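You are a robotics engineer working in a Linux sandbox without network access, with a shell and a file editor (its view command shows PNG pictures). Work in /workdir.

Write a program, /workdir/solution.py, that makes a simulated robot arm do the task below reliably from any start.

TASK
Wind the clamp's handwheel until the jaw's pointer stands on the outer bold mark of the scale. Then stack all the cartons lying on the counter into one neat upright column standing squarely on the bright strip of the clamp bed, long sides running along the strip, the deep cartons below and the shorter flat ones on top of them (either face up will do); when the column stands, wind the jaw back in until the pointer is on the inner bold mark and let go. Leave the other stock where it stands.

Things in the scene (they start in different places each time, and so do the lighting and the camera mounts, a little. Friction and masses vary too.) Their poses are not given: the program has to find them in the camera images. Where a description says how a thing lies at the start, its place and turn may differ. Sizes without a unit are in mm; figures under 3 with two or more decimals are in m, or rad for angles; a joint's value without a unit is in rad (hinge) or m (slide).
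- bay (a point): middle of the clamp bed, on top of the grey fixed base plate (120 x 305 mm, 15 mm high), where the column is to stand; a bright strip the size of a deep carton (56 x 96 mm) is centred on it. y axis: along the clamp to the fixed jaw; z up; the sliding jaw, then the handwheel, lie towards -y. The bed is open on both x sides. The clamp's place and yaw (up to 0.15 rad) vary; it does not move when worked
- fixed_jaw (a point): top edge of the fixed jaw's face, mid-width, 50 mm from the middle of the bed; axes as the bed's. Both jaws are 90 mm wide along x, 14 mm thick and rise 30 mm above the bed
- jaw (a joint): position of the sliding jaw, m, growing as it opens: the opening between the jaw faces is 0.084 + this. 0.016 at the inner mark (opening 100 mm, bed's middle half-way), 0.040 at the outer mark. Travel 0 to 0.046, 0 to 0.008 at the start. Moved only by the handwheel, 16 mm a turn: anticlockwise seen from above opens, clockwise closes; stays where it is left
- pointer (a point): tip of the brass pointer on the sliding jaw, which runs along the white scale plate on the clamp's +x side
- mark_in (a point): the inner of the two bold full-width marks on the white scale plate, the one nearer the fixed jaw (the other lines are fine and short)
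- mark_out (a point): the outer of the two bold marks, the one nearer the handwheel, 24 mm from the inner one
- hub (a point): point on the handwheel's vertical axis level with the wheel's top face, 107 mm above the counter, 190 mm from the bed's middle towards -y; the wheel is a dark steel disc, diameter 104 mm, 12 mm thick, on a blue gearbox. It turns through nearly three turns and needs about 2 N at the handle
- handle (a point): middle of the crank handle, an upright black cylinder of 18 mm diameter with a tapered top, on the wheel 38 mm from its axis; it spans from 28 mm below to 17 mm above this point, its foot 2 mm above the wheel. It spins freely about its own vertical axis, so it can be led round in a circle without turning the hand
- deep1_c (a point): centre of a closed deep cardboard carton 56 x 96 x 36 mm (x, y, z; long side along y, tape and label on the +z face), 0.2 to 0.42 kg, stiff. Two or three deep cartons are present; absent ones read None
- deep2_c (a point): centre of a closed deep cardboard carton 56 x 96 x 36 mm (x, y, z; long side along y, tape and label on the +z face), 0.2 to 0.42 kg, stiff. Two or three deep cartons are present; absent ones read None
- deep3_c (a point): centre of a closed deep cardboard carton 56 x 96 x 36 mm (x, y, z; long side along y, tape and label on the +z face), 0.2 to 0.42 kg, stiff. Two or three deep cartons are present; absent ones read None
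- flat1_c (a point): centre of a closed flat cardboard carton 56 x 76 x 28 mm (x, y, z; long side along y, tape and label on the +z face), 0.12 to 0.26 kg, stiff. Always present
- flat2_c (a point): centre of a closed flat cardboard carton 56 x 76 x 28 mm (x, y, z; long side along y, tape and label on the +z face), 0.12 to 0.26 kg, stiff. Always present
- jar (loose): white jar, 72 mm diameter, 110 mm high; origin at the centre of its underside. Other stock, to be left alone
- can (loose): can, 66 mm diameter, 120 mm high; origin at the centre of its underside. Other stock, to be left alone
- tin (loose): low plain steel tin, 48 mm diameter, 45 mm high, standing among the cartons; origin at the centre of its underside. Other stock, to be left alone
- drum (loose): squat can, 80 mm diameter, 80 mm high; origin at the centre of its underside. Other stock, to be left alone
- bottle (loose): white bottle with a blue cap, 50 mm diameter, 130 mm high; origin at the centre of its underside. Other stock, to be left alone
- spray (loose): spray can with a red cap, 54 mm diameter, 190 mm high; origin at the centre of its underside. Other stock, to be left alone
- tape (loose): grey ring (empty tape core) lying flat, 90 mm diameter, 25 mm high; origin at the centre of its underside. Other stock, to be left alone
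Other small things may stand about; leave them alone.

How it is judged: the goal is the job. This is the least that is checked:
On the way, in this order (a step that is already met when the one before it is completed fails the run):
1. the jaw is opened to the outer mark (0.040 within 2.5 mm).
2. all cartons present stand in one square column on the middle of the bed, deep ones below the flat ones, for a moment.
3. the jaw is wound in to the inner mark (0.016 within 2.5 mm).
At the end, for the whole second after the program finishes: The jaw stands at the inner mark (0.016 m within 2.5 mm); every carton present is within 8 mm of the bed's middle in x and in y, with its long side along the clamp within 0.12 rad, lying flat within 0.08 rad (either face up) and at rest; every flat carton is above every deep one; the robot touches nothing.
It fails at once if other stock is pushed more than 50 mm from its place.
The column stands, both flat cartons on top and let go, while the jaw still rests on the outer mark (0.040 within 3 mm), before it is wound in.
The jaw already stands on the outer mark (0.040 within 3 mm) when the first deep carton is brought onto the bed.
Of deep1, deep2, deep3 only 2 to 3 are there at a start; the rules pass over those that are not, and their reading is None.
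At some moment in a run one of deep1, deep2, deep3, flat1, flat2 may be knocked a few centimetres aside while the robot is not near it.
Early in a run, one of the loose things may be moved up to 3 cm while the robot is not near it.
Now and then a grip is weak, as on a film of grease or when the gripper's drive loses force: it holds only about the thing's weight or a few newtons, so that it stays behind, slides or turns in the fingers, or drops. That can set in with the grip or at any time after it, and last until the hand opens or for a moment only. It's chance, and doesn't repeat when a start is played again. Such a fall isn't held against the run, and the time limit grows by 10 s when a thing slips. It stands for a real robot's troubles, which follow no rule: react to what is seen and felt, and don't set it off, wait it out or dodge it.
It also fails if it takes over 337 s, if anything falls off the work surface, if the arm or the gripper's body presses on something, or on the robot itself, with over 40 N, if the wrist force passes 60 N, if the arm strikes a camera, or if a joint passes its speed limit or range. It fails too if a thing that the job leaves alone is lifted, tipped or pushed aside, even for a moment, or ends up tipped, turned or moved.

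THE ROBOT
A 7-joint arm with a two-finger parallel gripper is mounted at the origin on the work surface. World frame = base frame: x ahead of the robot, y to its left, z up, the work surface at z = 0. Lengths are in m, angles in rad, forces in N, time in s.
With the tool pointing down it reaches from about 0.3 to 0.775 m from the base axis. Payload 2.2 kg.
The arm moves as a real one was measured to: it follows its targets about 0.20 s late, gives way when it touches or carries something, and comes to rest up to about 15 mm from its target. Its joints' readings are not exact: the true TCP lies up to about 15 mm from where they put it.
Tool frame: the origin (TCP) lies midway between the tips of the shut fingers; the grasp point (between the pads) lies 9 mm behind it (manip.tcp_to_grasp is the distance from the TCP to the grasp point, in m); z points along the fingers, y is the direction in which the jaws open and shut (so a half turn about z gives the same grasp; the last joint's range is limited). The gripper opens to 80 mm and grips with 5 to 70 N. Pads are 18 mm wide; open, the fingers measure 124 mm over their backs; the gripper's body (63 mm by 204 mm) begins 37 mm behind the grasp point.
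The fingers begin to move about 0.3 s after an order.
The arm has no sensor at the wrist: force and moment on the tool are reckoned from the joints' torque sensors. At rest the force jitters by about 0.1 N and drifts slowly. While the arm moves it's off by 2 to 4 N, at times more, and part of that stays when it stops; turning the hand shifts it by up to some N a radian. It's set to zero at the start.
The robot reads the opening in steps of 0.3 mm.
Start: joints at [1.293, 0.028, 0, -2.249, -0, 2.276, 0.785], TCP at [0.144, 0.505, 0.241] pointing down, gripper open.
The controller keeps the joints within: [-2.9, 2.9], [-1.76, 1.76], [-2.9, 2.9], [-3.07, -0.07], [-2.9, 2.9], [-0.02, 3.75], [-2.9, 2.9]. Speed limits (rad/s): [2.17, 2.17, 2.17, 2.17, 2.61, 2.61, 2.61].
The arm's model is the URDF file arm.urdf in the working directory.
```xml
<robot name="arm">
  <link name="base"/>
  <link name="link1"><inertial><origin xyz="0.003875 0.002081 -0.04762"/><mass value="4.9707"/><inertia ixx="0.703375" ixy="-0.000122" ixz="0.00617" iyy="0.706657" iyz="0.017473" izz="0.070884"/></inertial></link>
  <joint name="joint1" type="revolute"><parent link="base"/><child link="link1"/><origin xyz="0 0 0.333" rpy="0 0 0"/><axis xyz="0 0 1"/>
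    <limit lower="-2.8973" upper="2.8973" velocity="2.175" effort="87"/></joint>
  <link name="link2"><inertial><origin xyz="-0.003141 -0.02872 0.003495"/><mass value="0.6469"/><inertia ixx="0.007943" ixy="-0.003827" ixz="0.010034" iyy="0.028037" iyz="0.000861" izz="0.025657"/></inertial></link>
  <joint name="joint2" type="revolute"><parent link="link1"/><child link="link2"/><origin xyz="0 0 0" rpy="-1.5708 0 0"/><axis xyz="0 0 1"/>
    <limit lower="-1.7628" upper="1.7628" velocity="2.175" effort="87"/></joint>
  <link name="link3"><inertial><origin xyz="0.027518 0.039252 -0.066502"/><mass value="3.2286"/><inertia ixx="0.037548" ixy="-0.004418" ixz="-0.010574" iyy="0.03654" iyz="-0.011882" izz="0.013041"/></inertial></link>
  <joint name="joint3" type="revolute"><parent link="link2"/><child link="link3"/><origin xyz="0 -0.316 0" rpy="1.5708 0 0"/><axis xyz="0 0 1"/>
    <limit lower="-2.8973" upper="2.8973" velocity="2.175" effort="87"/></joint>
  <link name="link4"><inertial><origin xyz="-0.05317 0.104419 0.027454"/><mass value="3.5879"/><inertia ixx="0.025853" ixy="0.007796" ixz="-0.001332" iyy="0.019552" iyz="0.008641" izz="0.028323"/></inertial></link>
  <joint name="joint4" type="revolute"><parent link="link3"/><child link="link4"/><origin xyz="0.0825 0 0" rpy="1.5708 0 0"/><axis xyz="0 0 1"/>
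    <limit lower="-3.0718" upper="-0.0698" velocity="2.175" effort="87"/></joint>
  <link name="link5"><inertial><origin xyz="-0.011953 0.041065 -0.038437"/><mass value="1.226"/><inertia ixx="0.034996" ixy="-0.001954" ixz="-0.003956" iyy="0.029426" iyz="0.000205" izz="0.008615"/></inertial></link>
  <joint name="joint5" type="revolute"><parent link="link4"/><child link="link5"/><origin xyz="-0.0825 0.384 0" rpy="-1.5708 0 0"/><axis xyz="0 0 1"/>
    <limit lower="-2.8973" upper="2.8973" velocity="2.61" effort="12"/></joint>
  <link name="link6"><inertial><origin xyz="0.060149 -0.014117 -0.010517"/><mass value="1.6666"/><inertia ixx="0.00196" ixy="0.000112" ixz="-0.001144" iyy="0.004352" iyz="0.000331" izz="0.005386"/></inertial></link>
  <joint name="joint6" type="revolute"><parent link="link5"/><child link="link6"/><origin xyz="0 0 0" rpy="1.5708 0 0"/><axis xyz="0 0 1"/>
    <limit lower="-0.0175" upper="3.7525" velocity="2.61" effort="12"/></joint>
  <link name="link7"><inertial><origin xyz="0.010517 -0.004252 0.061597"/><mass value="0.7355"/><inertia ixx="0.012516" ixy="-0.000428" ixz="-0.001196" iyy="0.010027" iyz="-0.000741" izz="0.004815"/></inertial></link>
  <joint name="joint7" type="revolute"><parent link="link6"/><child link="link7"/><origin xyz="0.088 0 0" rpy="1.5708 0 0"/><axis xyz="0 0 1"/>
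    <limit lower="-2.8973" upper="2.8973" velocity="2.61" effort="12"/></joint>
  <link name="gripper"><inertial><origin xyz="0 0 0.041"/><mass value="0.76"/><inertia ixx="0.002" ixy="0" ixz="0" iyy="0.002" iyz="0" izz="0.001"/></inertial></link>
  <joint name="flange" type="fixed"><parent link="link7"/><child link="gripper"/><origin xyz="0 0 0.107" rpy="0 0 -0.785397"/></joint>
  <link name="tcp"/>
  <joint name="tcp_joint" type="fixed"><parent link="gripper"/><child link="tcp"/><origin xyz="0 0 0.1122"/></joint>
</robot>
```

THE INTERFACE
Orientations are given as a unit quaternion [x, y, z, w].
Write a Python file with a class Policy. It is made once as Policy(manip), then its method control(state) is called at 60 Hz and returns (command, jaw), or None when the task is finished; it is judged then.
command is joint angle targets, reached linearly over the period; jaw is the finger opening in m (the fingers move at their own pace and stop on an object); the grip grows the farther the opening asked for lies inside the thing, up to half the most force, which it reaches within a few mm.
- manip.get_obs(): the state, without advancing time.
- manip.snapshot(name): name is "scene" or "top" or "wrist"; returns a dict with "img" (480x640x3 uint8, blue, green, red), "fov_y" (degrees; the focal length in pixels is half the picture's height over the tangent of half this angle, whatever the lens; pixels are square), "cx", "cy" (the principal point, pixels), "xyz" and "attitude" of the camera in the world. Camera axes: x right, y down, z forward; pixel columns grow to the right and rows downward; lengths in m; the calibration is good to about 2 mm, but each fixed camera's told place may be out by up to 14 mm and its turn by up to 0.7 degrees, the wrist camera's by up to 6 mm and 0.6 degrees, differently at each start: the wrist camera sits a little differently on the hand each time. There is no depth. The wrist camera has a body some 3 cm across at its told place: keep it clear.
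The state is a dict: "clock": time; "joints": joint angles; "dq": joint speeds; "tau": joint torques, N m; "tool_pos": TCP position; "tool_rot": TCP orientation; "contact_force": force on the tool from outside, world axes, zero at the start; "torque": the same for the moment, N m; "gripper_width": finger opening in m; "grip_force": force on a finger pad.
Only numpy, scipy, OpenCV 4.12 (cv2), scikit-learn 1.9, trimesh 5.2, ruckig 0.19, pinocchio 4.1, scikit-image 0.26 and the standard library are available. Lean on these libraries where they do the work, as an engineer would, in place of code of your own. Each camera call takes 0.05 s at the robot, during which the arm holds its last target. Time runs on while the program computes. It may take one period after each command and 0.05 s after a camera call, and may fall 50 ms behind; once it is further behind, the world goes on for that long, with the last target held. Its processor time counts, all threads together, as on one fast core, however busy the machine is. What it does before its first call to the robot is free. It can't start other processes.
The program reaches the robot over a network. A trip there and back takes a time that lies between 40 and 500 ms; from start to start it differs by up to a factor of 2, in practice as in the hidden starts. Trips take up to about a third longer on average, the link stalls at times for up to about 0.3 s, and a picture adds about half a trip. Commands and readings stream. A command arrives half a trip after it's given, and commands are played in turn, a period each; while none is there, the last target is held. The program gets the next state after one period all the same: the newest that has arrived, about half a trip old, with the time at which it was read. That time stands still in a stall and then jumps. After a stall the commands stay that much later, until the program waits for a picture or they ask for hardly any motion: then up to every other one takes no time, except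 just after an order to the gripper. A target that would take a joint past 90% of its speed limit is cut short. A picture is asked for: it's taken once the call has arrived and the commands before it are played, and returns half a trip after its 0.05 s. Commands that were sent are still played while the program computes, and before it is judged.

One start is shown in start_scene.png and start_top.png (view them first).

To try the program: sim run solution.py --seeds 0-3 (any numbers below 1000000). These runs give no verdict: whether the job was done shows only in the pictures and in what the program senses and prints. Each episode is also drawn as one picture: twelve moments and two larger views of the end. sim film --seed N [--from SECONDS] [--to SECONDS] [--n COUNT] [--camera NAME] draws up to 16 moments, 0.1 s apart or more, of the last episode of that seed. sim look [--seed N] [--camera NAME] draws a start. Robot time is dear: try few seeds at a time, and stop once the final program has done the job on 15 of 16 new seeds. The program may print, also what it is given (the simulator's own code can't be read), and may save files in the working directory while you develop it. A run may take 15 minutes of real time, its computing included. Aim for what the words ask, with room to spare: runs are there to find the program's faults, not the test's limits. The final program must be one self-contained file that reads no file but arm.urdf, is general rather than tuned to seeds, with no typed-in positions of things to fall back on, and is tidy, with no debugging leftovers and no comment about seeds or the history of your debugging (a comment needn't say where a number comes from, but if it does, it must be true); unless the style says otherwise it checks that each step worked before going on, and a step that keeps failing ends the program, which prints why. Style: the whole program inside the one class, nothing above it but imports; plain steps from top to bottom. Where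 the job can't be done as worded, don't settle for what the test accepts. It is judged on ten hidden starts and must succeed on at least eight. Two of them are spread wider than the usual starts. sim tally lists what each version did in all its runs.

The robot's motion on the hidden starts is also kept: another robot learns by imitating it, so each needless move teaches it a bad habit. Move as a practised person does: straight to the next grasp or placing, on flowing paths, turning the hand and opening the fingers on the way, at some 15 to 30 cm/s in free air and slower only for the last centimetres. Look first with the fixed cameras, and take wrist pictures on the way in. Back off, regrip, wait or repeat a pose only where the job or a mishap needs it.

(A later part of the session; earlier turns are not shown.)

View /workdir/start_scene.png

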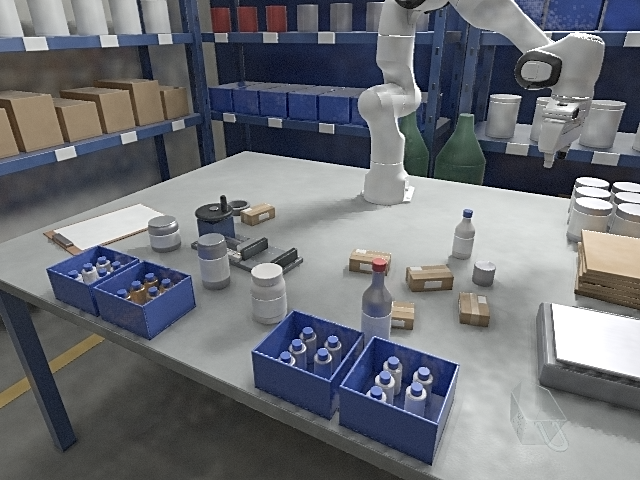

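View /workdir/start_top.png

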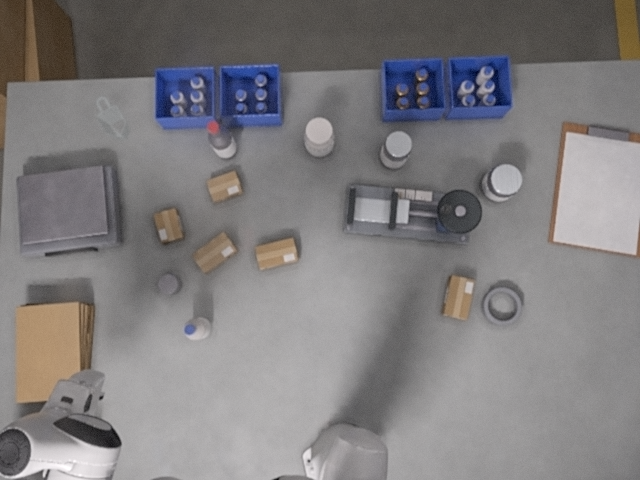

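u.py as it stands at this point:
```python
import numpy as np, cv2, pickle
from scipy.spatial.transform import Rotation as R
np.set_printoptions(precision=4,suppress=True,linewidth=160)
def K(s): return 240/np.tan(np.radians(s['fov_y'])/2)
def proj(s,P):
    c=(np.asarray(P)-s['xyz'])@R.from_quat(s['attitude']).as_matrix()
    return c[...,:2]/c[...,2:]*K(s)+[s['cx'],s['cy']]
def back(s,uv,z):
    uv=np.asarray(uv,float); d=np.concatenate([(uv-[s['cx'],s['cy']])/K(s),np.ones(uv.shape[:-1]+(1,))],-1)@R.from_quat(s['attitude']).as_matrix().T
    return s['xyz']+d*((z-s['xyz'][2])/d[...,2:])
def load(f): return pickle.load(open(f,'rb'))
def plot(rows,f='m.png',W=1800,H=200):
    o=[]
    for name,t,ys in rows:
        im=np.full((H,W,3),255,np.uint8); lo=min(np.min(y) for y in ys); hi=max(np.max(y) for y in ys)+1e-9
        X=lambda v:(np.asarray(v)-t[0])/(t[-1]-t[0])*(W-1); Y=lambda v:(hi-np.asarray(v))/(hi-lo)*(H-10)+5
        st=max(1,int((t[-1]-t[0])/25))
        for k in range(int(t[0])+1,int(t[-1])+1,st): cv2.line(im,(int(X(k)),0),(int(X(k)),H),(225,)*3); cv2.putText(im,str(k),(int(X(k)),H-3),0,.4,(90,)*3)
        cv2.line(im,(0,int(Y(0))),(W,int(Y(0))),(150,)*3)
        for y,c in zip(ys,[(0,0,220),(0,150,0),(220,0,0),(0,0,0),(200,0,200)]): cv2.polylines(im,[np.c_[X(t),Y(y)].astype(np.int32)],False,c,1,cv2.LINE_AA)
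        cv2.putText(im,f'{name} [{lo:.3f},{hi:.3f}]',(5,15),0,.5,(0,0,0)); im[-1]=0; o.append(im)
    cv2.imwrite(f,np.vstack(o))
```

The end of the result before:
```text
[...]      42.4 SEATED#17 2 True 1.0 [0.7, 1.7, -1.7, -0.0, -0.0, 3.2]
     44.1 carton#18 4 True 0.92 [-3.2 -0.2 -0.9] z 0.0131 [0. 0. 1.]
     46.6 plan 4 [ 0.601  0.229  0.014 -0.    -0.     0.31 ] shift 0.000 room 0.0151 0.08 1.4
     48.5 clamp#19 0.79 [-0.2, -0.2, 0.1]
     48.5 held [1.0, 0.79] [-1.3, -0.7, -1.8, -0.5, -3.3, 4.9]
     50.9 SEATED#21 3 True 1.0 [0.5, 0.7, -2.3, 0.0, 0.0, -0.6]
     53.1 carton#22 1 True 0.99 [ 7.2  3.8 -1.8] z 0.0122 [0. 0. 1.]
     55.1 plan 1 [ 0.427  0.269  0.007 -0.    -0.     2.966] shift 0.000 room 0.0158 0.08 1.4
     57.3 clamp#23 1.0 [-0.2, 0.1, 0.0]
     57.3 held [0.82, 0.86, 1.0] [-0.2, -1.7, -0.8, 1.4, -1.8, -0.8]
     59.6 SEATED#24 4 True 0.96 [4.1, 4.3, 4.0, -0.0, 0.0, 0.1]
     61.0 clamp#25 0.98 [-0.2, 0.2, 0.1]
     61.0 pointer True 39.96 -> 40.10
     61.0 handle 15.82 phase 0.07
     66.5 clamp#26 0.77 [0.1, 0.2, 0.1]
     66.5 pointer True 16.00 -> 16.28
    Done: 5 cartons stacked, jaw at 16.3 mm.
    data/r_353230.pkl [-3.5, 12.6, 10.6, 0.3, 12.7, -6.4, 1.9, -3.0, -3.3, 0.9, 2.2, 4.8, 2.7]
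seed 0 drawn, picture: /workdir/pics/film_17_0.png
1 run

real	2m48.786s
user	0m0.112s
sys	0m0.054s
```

```bash
cd /workdir; cat > show.py <<'E'
import sys
from u import *
l,ps=load(f'data/r{sys.argv[1]}.pkl'); l=np.array(l)
if sys.argv[2]=='t':
    k=(l[:,0]>float(sys.argv[3]))&(l[:,0]<float(sys.argv[4])); l=l[k]; t=l[:,0]; e=l[:,7:13]-l[:,1:7]
    plot([('z',t,[l[:,3],l[:,9]]),('xy',t,l[:,[1,2,7,8]].T),('err',t,np.clip(e[:,:3],-.008,.008).T),('rot',t,np.clip(e[:,3:],-.04,.04).T),('trim',t,l[:,13:16].T),('trimr',t,l[:,16:19].T),('F',t,l[:,19:22].T),('w',t,[l[:,22],l[:,23]/1000])])
else:
    o=[]
    for i in map(int,sys.argv[2:]):
        a=ps[i]['img'].copy()
        fs=ps[i]['fits']; fs=fs if len(fs)<7 else sorted(fs,key=lambda f:-f[1])[:6]
        for u,s in fs:
            for x in np.clip(u,-9,999): cv2.circle(a,tuple(np.round(x).astype(int)),1 if ps[i]['name']=='wrist' else 0,(0,255,0) if s>.7 else (0,0,255))
        cv2.putText(a,f"{i} t={ps[i]['st']['clock']:.1f}",(5,20),0,.6,(0,255,255)); o.append(a)
    while len(o)%3: o.append(o[0]*0)
    cv2.imwrite('m0.png',np.vstack([np.hstack(o[r:r+3]) for r in range(0,len(o),3)]))
E
python show.py 0 t 0 36; python show.py 0 2 3 6 8 9 11 13 21 23 24 25 26
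```

View /workdir/pics/film_17_0.png

View /workdir/m.png

View /workdir/m0.png

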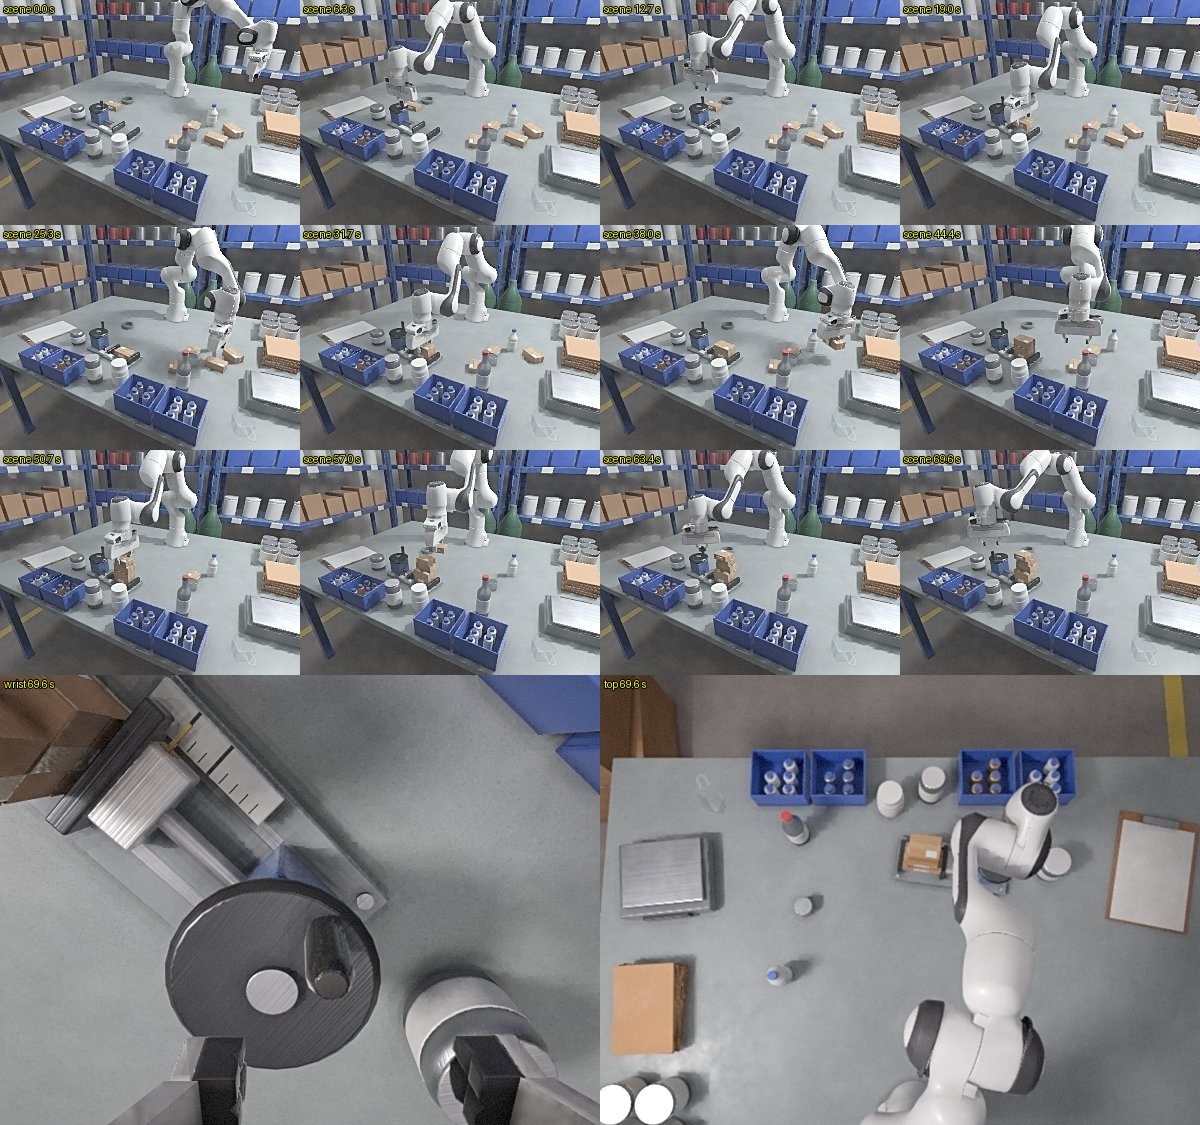

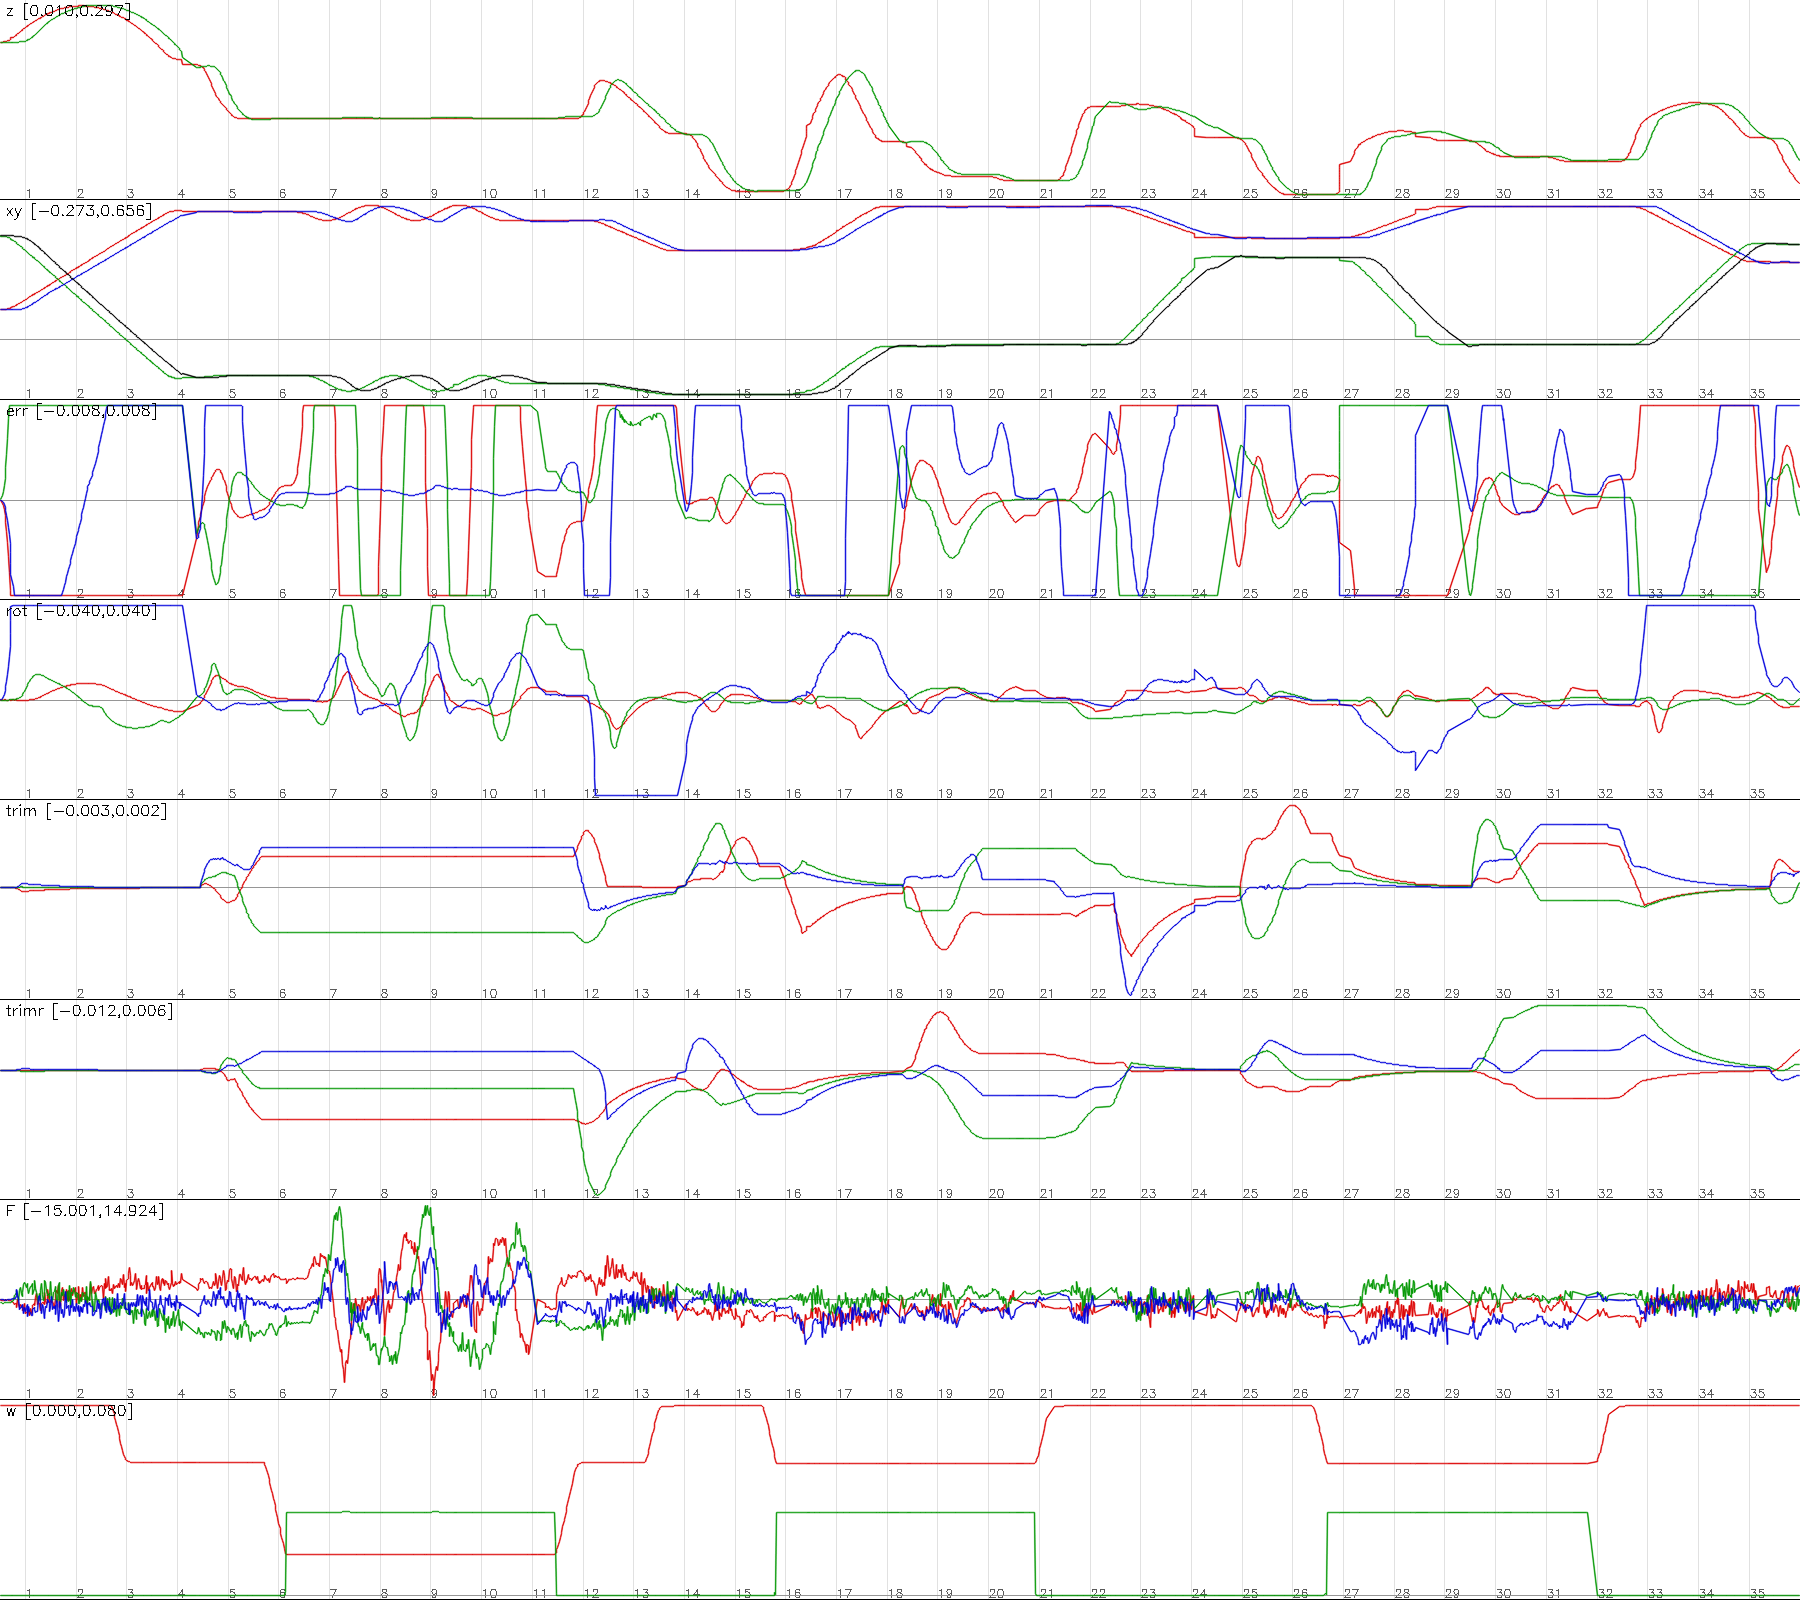

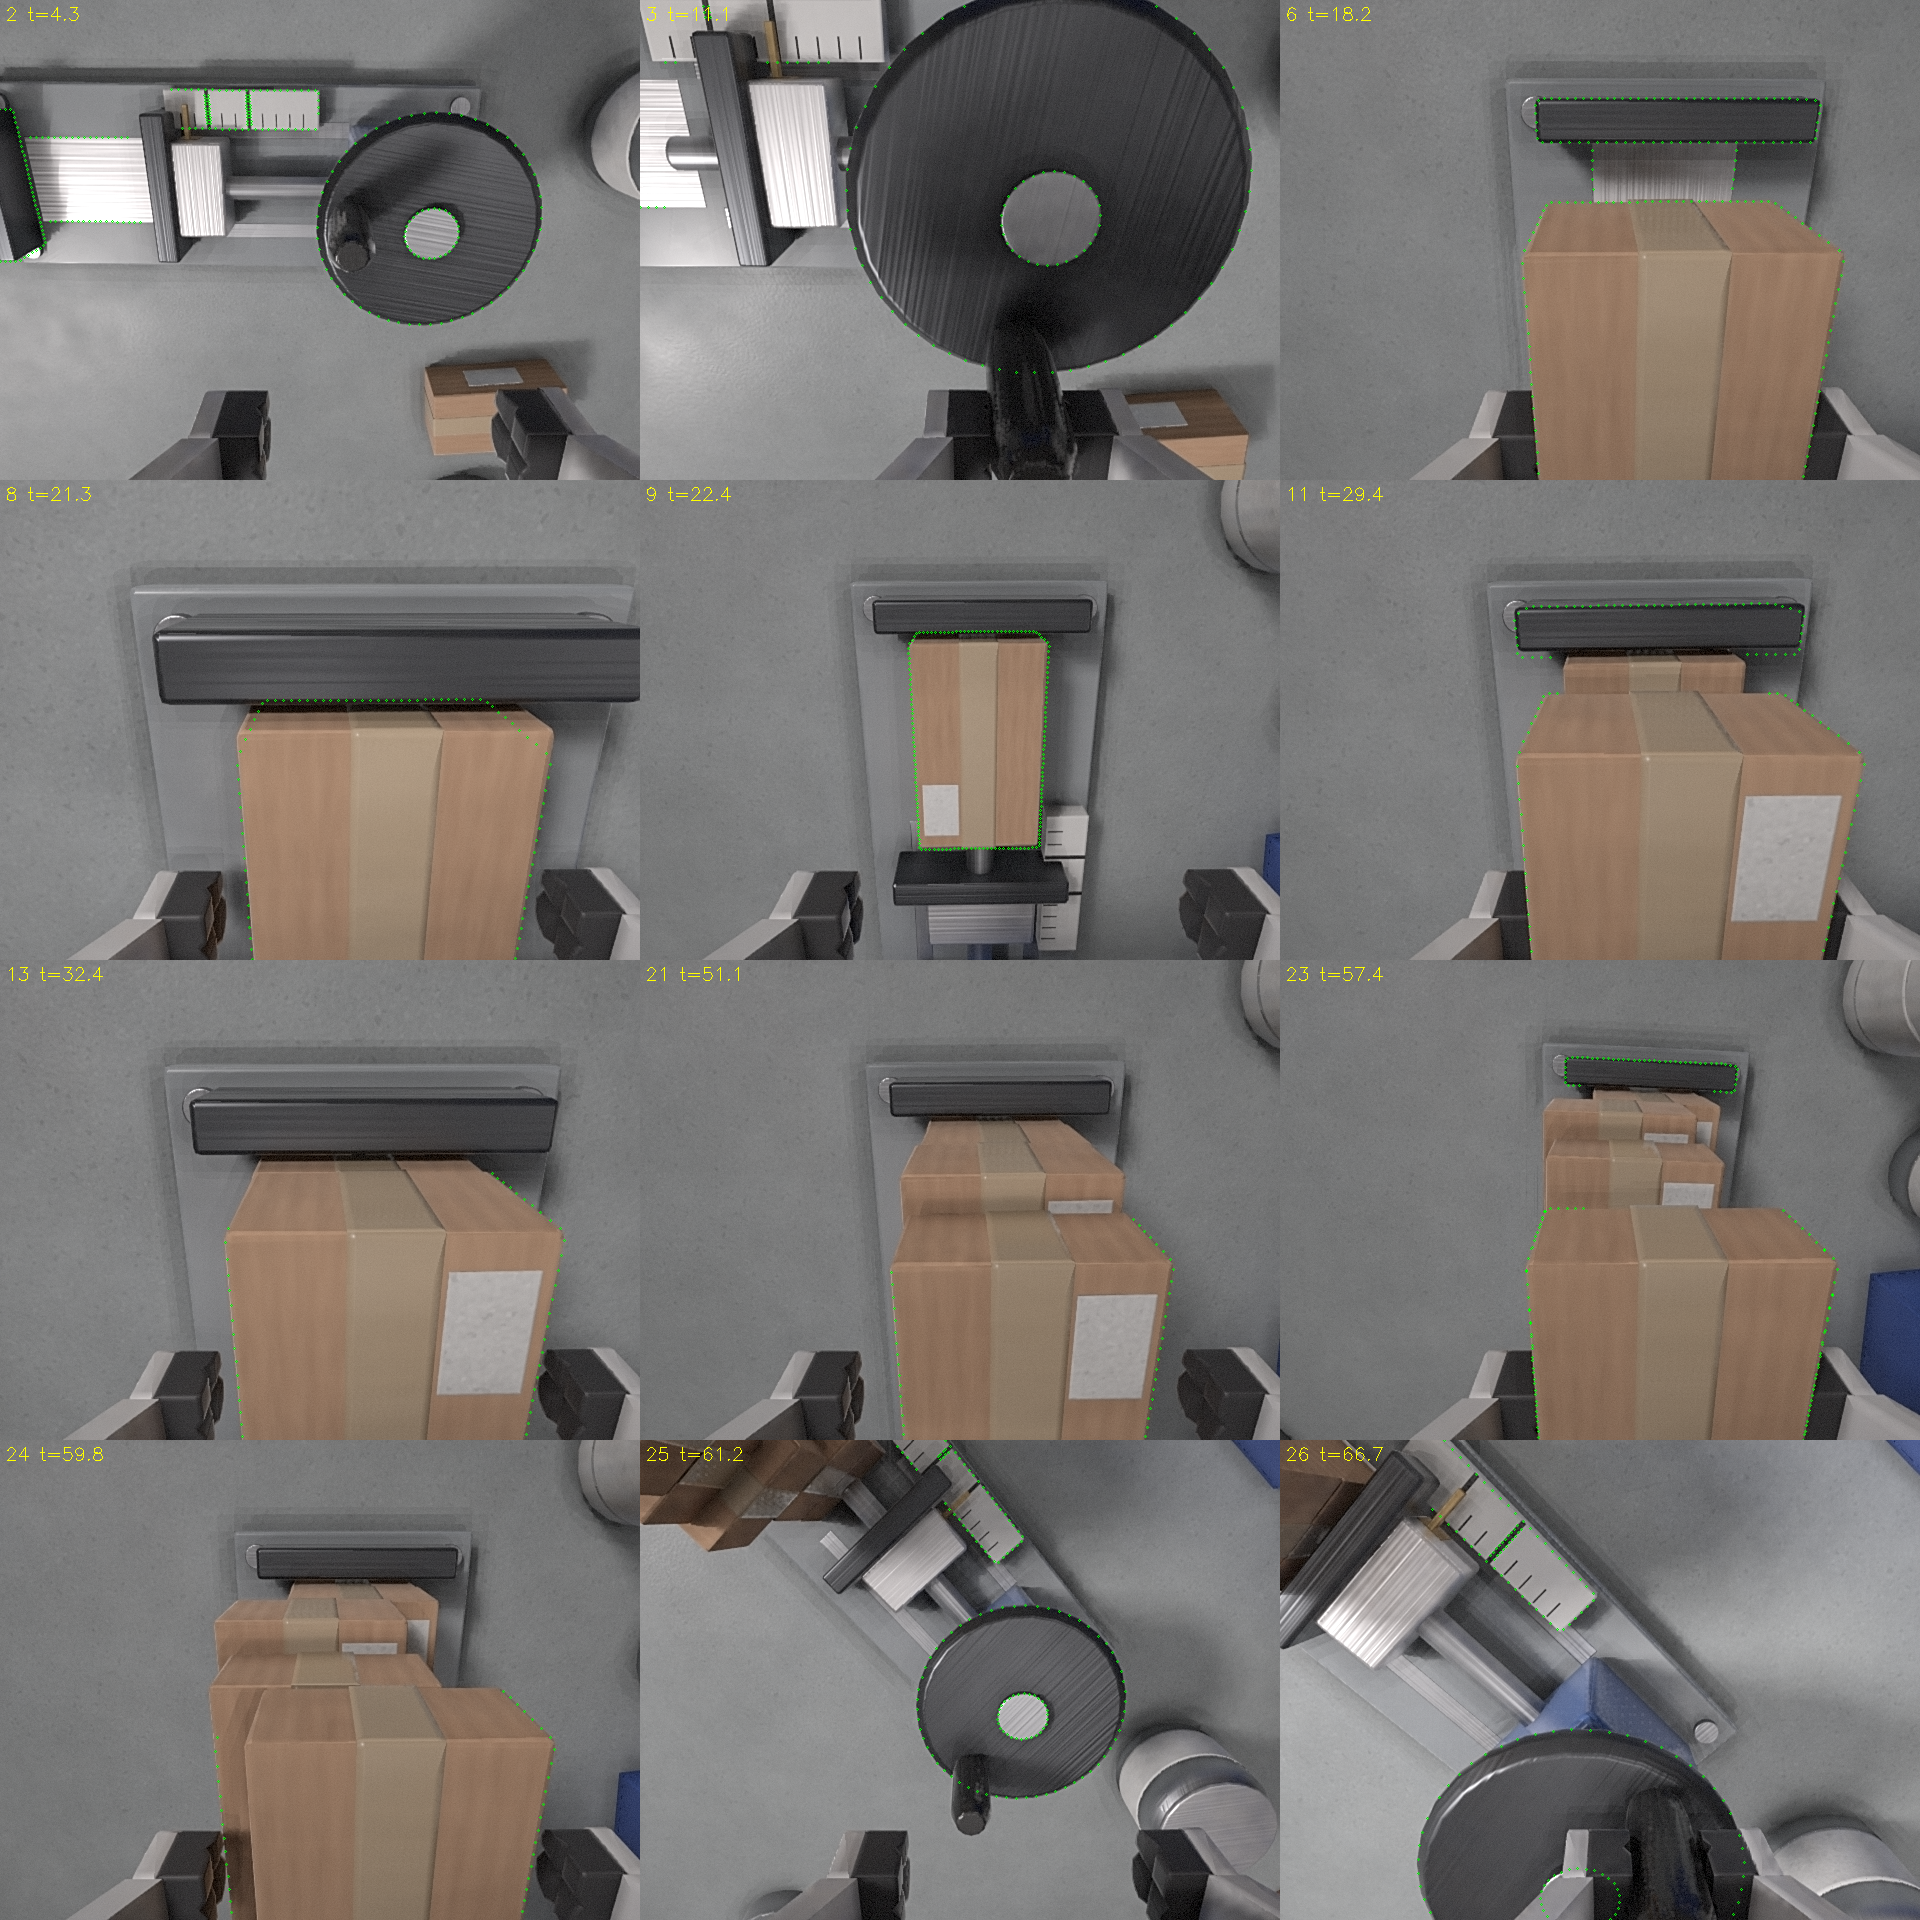

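```bash
cd /workdir; python show.py 0 t 48 70; sim film --seed 0 --from 51.2 --to 52.3 --n 12 --camera wrist; python - <<'E'
from u import *
l,ps=load('data/r0.pkl'); l=np.array(l); k=(l[:,0]>51)&(l[:,0]<52.6); print(l[k][::5][:,[0,1,2,3,6,7,8,9,12,19,20,21]])
E
```

View /workdir/m.png

```text
picture: /workdir/pics/part_0_0.png
[[51.1417  0.6486 -0.0249  0.1382  1.4168  0.6484 -0.0245  0.1377  1.416  -1.5934  0.834  -0.611 ]
 [51.225   0.6486 -0.0249  0.1397  1.4168  0.6484 -0.0245  0.1377  1.416  -1.4379  0.8555 -0.5828]
 [51.3167  0.6485 -0.0248  0.1467  1.4172  0.6484 -0.0245  0.1377  1.416  -1.4156  0.8836 -0.6799]
 [51.3917  0.6471 -0.023   0.1598  1.4269  0.6484 -0.0245  0.1377  1.4161 -1.3701  0.9887 -0.703 ]
 [51.475   0.6416 -0.016   0.1724  1.4639  0.6485 -0.0245  0.1383  1.4164 -1.1671  1.8029 -1.0145]
 [51.5583  0.6311 -0.0028  0.1784  1.5343  0.6482 -0.0245  0.1421  1.4176 -0.1035  0.5822 -1.4084]
 [51.6417  0.6178  0.0141  0.1789  1.624   0.6475 -0.0229  0.151   1.4317 -1.1977 -0.6782 -3.3101]
 [51.7333  0.604   0.0316  0.1771  1.717   0.6462 -0.0165  0.164   1.4755  0.9737 -0.7321 -1.6717]
 [51.8083  0.5903  0.0491  0.1741  1.8097  0.6412 -0.0059  0.1724  1.5327  0.0357 -0.971  -0.1962]
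 [51.8917  0.5766  0.0665  0.1704  1.902   0.6306  0.011   0.177   1.6116 -3.2092 -2.2798 -0.8963]
 [51.975   0.5629  0.0838  0.1663  1.994   0.6175  0.031   0.1772  1.6991 -2.7899 -0.9508 -0.0934]
 [52.0583  0.5493  0.101   0.1616  2.0856  0.6031  0.0514  0.1742  1.7903 -3.3228  0.6708 -0.5236]
 [52.1417  0.5358  0.1182  0.1566  2.1768  0.5882  0.0709  0.1696  1.8824 -3.3763 -0.469  -0.0927]
 [52.2167  0.5223  0.1353  0.151   2.2675  0.5747  0.0873  0.1649  1.9652 -2.432  -1.8502 -0.6752]
 [52.3083  0.5089  0.1523  0.1451  2.3578  0.5584  0.1062  0.1591  2.0657 -4.8936 -0.3609 -0.1139]
 [52.3833  0.4956  0.1692  0.1387  2.4475  0.5453  0.1213  0.1545  2.1477 -5.5096 -1.7487 -0.5771]
 [52.475   0.4824  0.186   0.1319  2.5367  0.5294  0.1395  0.1487  2.2475 -2.9745 -2.1383 -0.3418]
 [52.55    0.4692  0.2027  0.1247  2.6254  0.5165  0.1545  0.1438  2.3288 -2.9922 -0.8196 -0.9904]]
```

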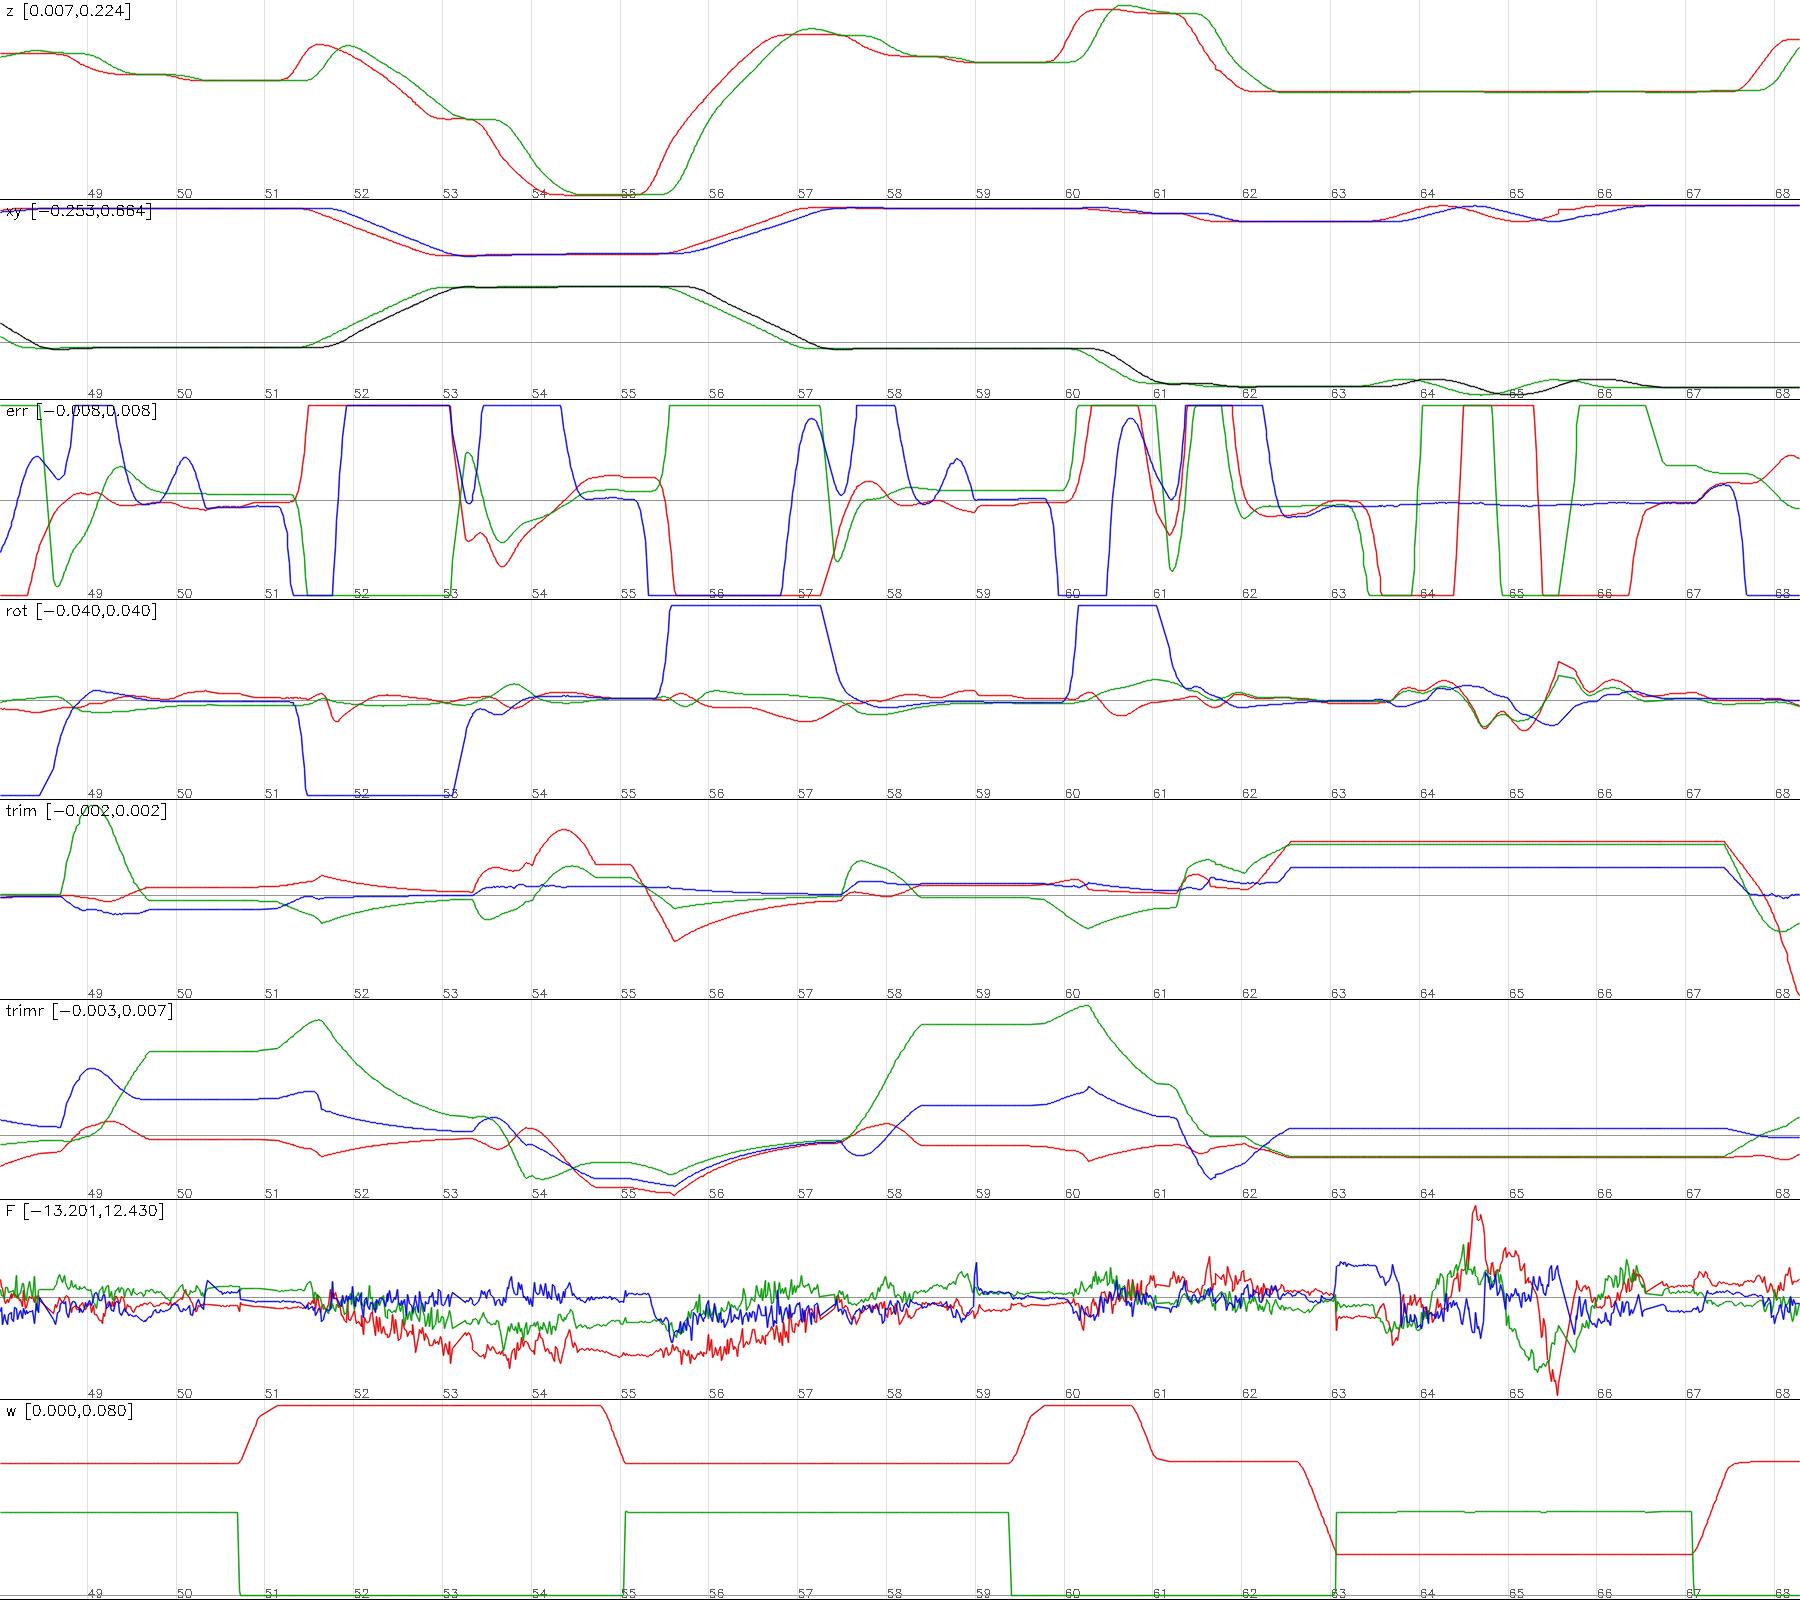

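```bash
cd /workdir; cp pics/part_0_0.png m1.png; sim film --seed 0 --from 52 --to 57.3 --n 12 --camera scene
```

View /workdir/m1.png

```text
picture: /workdir/pics/part_1_0.png
```

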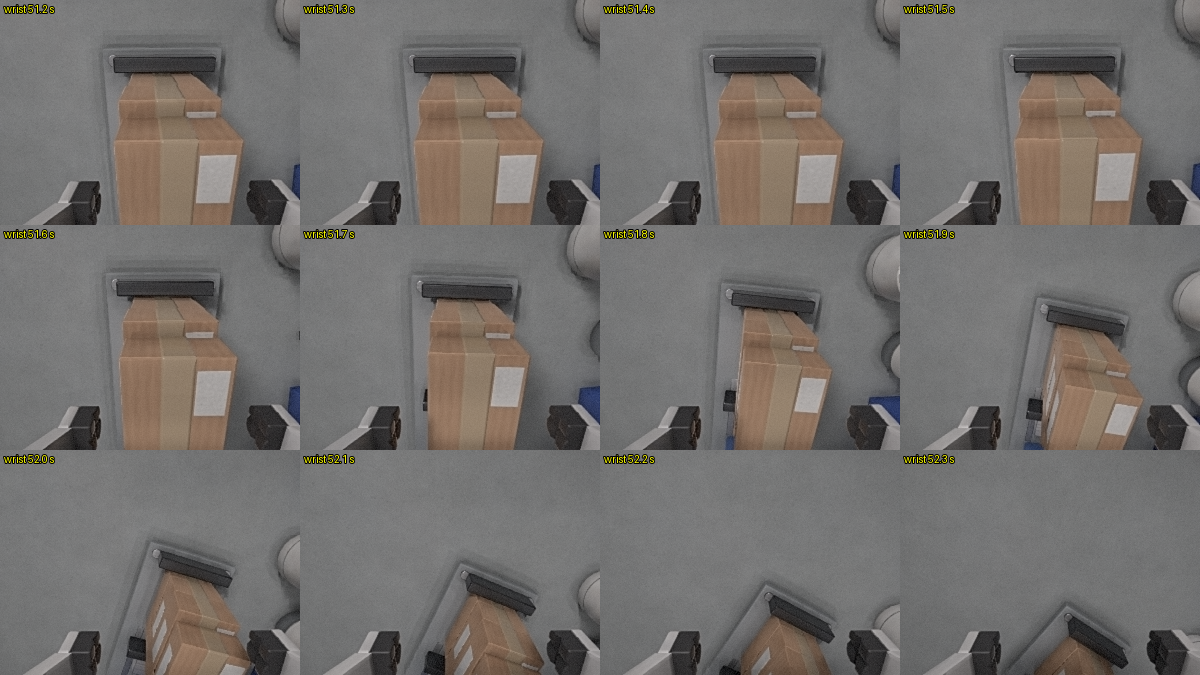

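```bash
cd /workdir; python -c "
import cv2,numpy as np
a=cv2.imread('pics/part_1_0.png'); o=[cv2.resize(a[r*225+70:r*225+160,c*300+70:c*300+190],None,fx=4,fy=4,interpolation=2) for r in range(3) for c in range(4)]
cv2.imwrite('m1.png',np.vstack([np.hstack(o[4*r:4*r+4]) for r in range(3)]))"
```

View /workdir/m1.png

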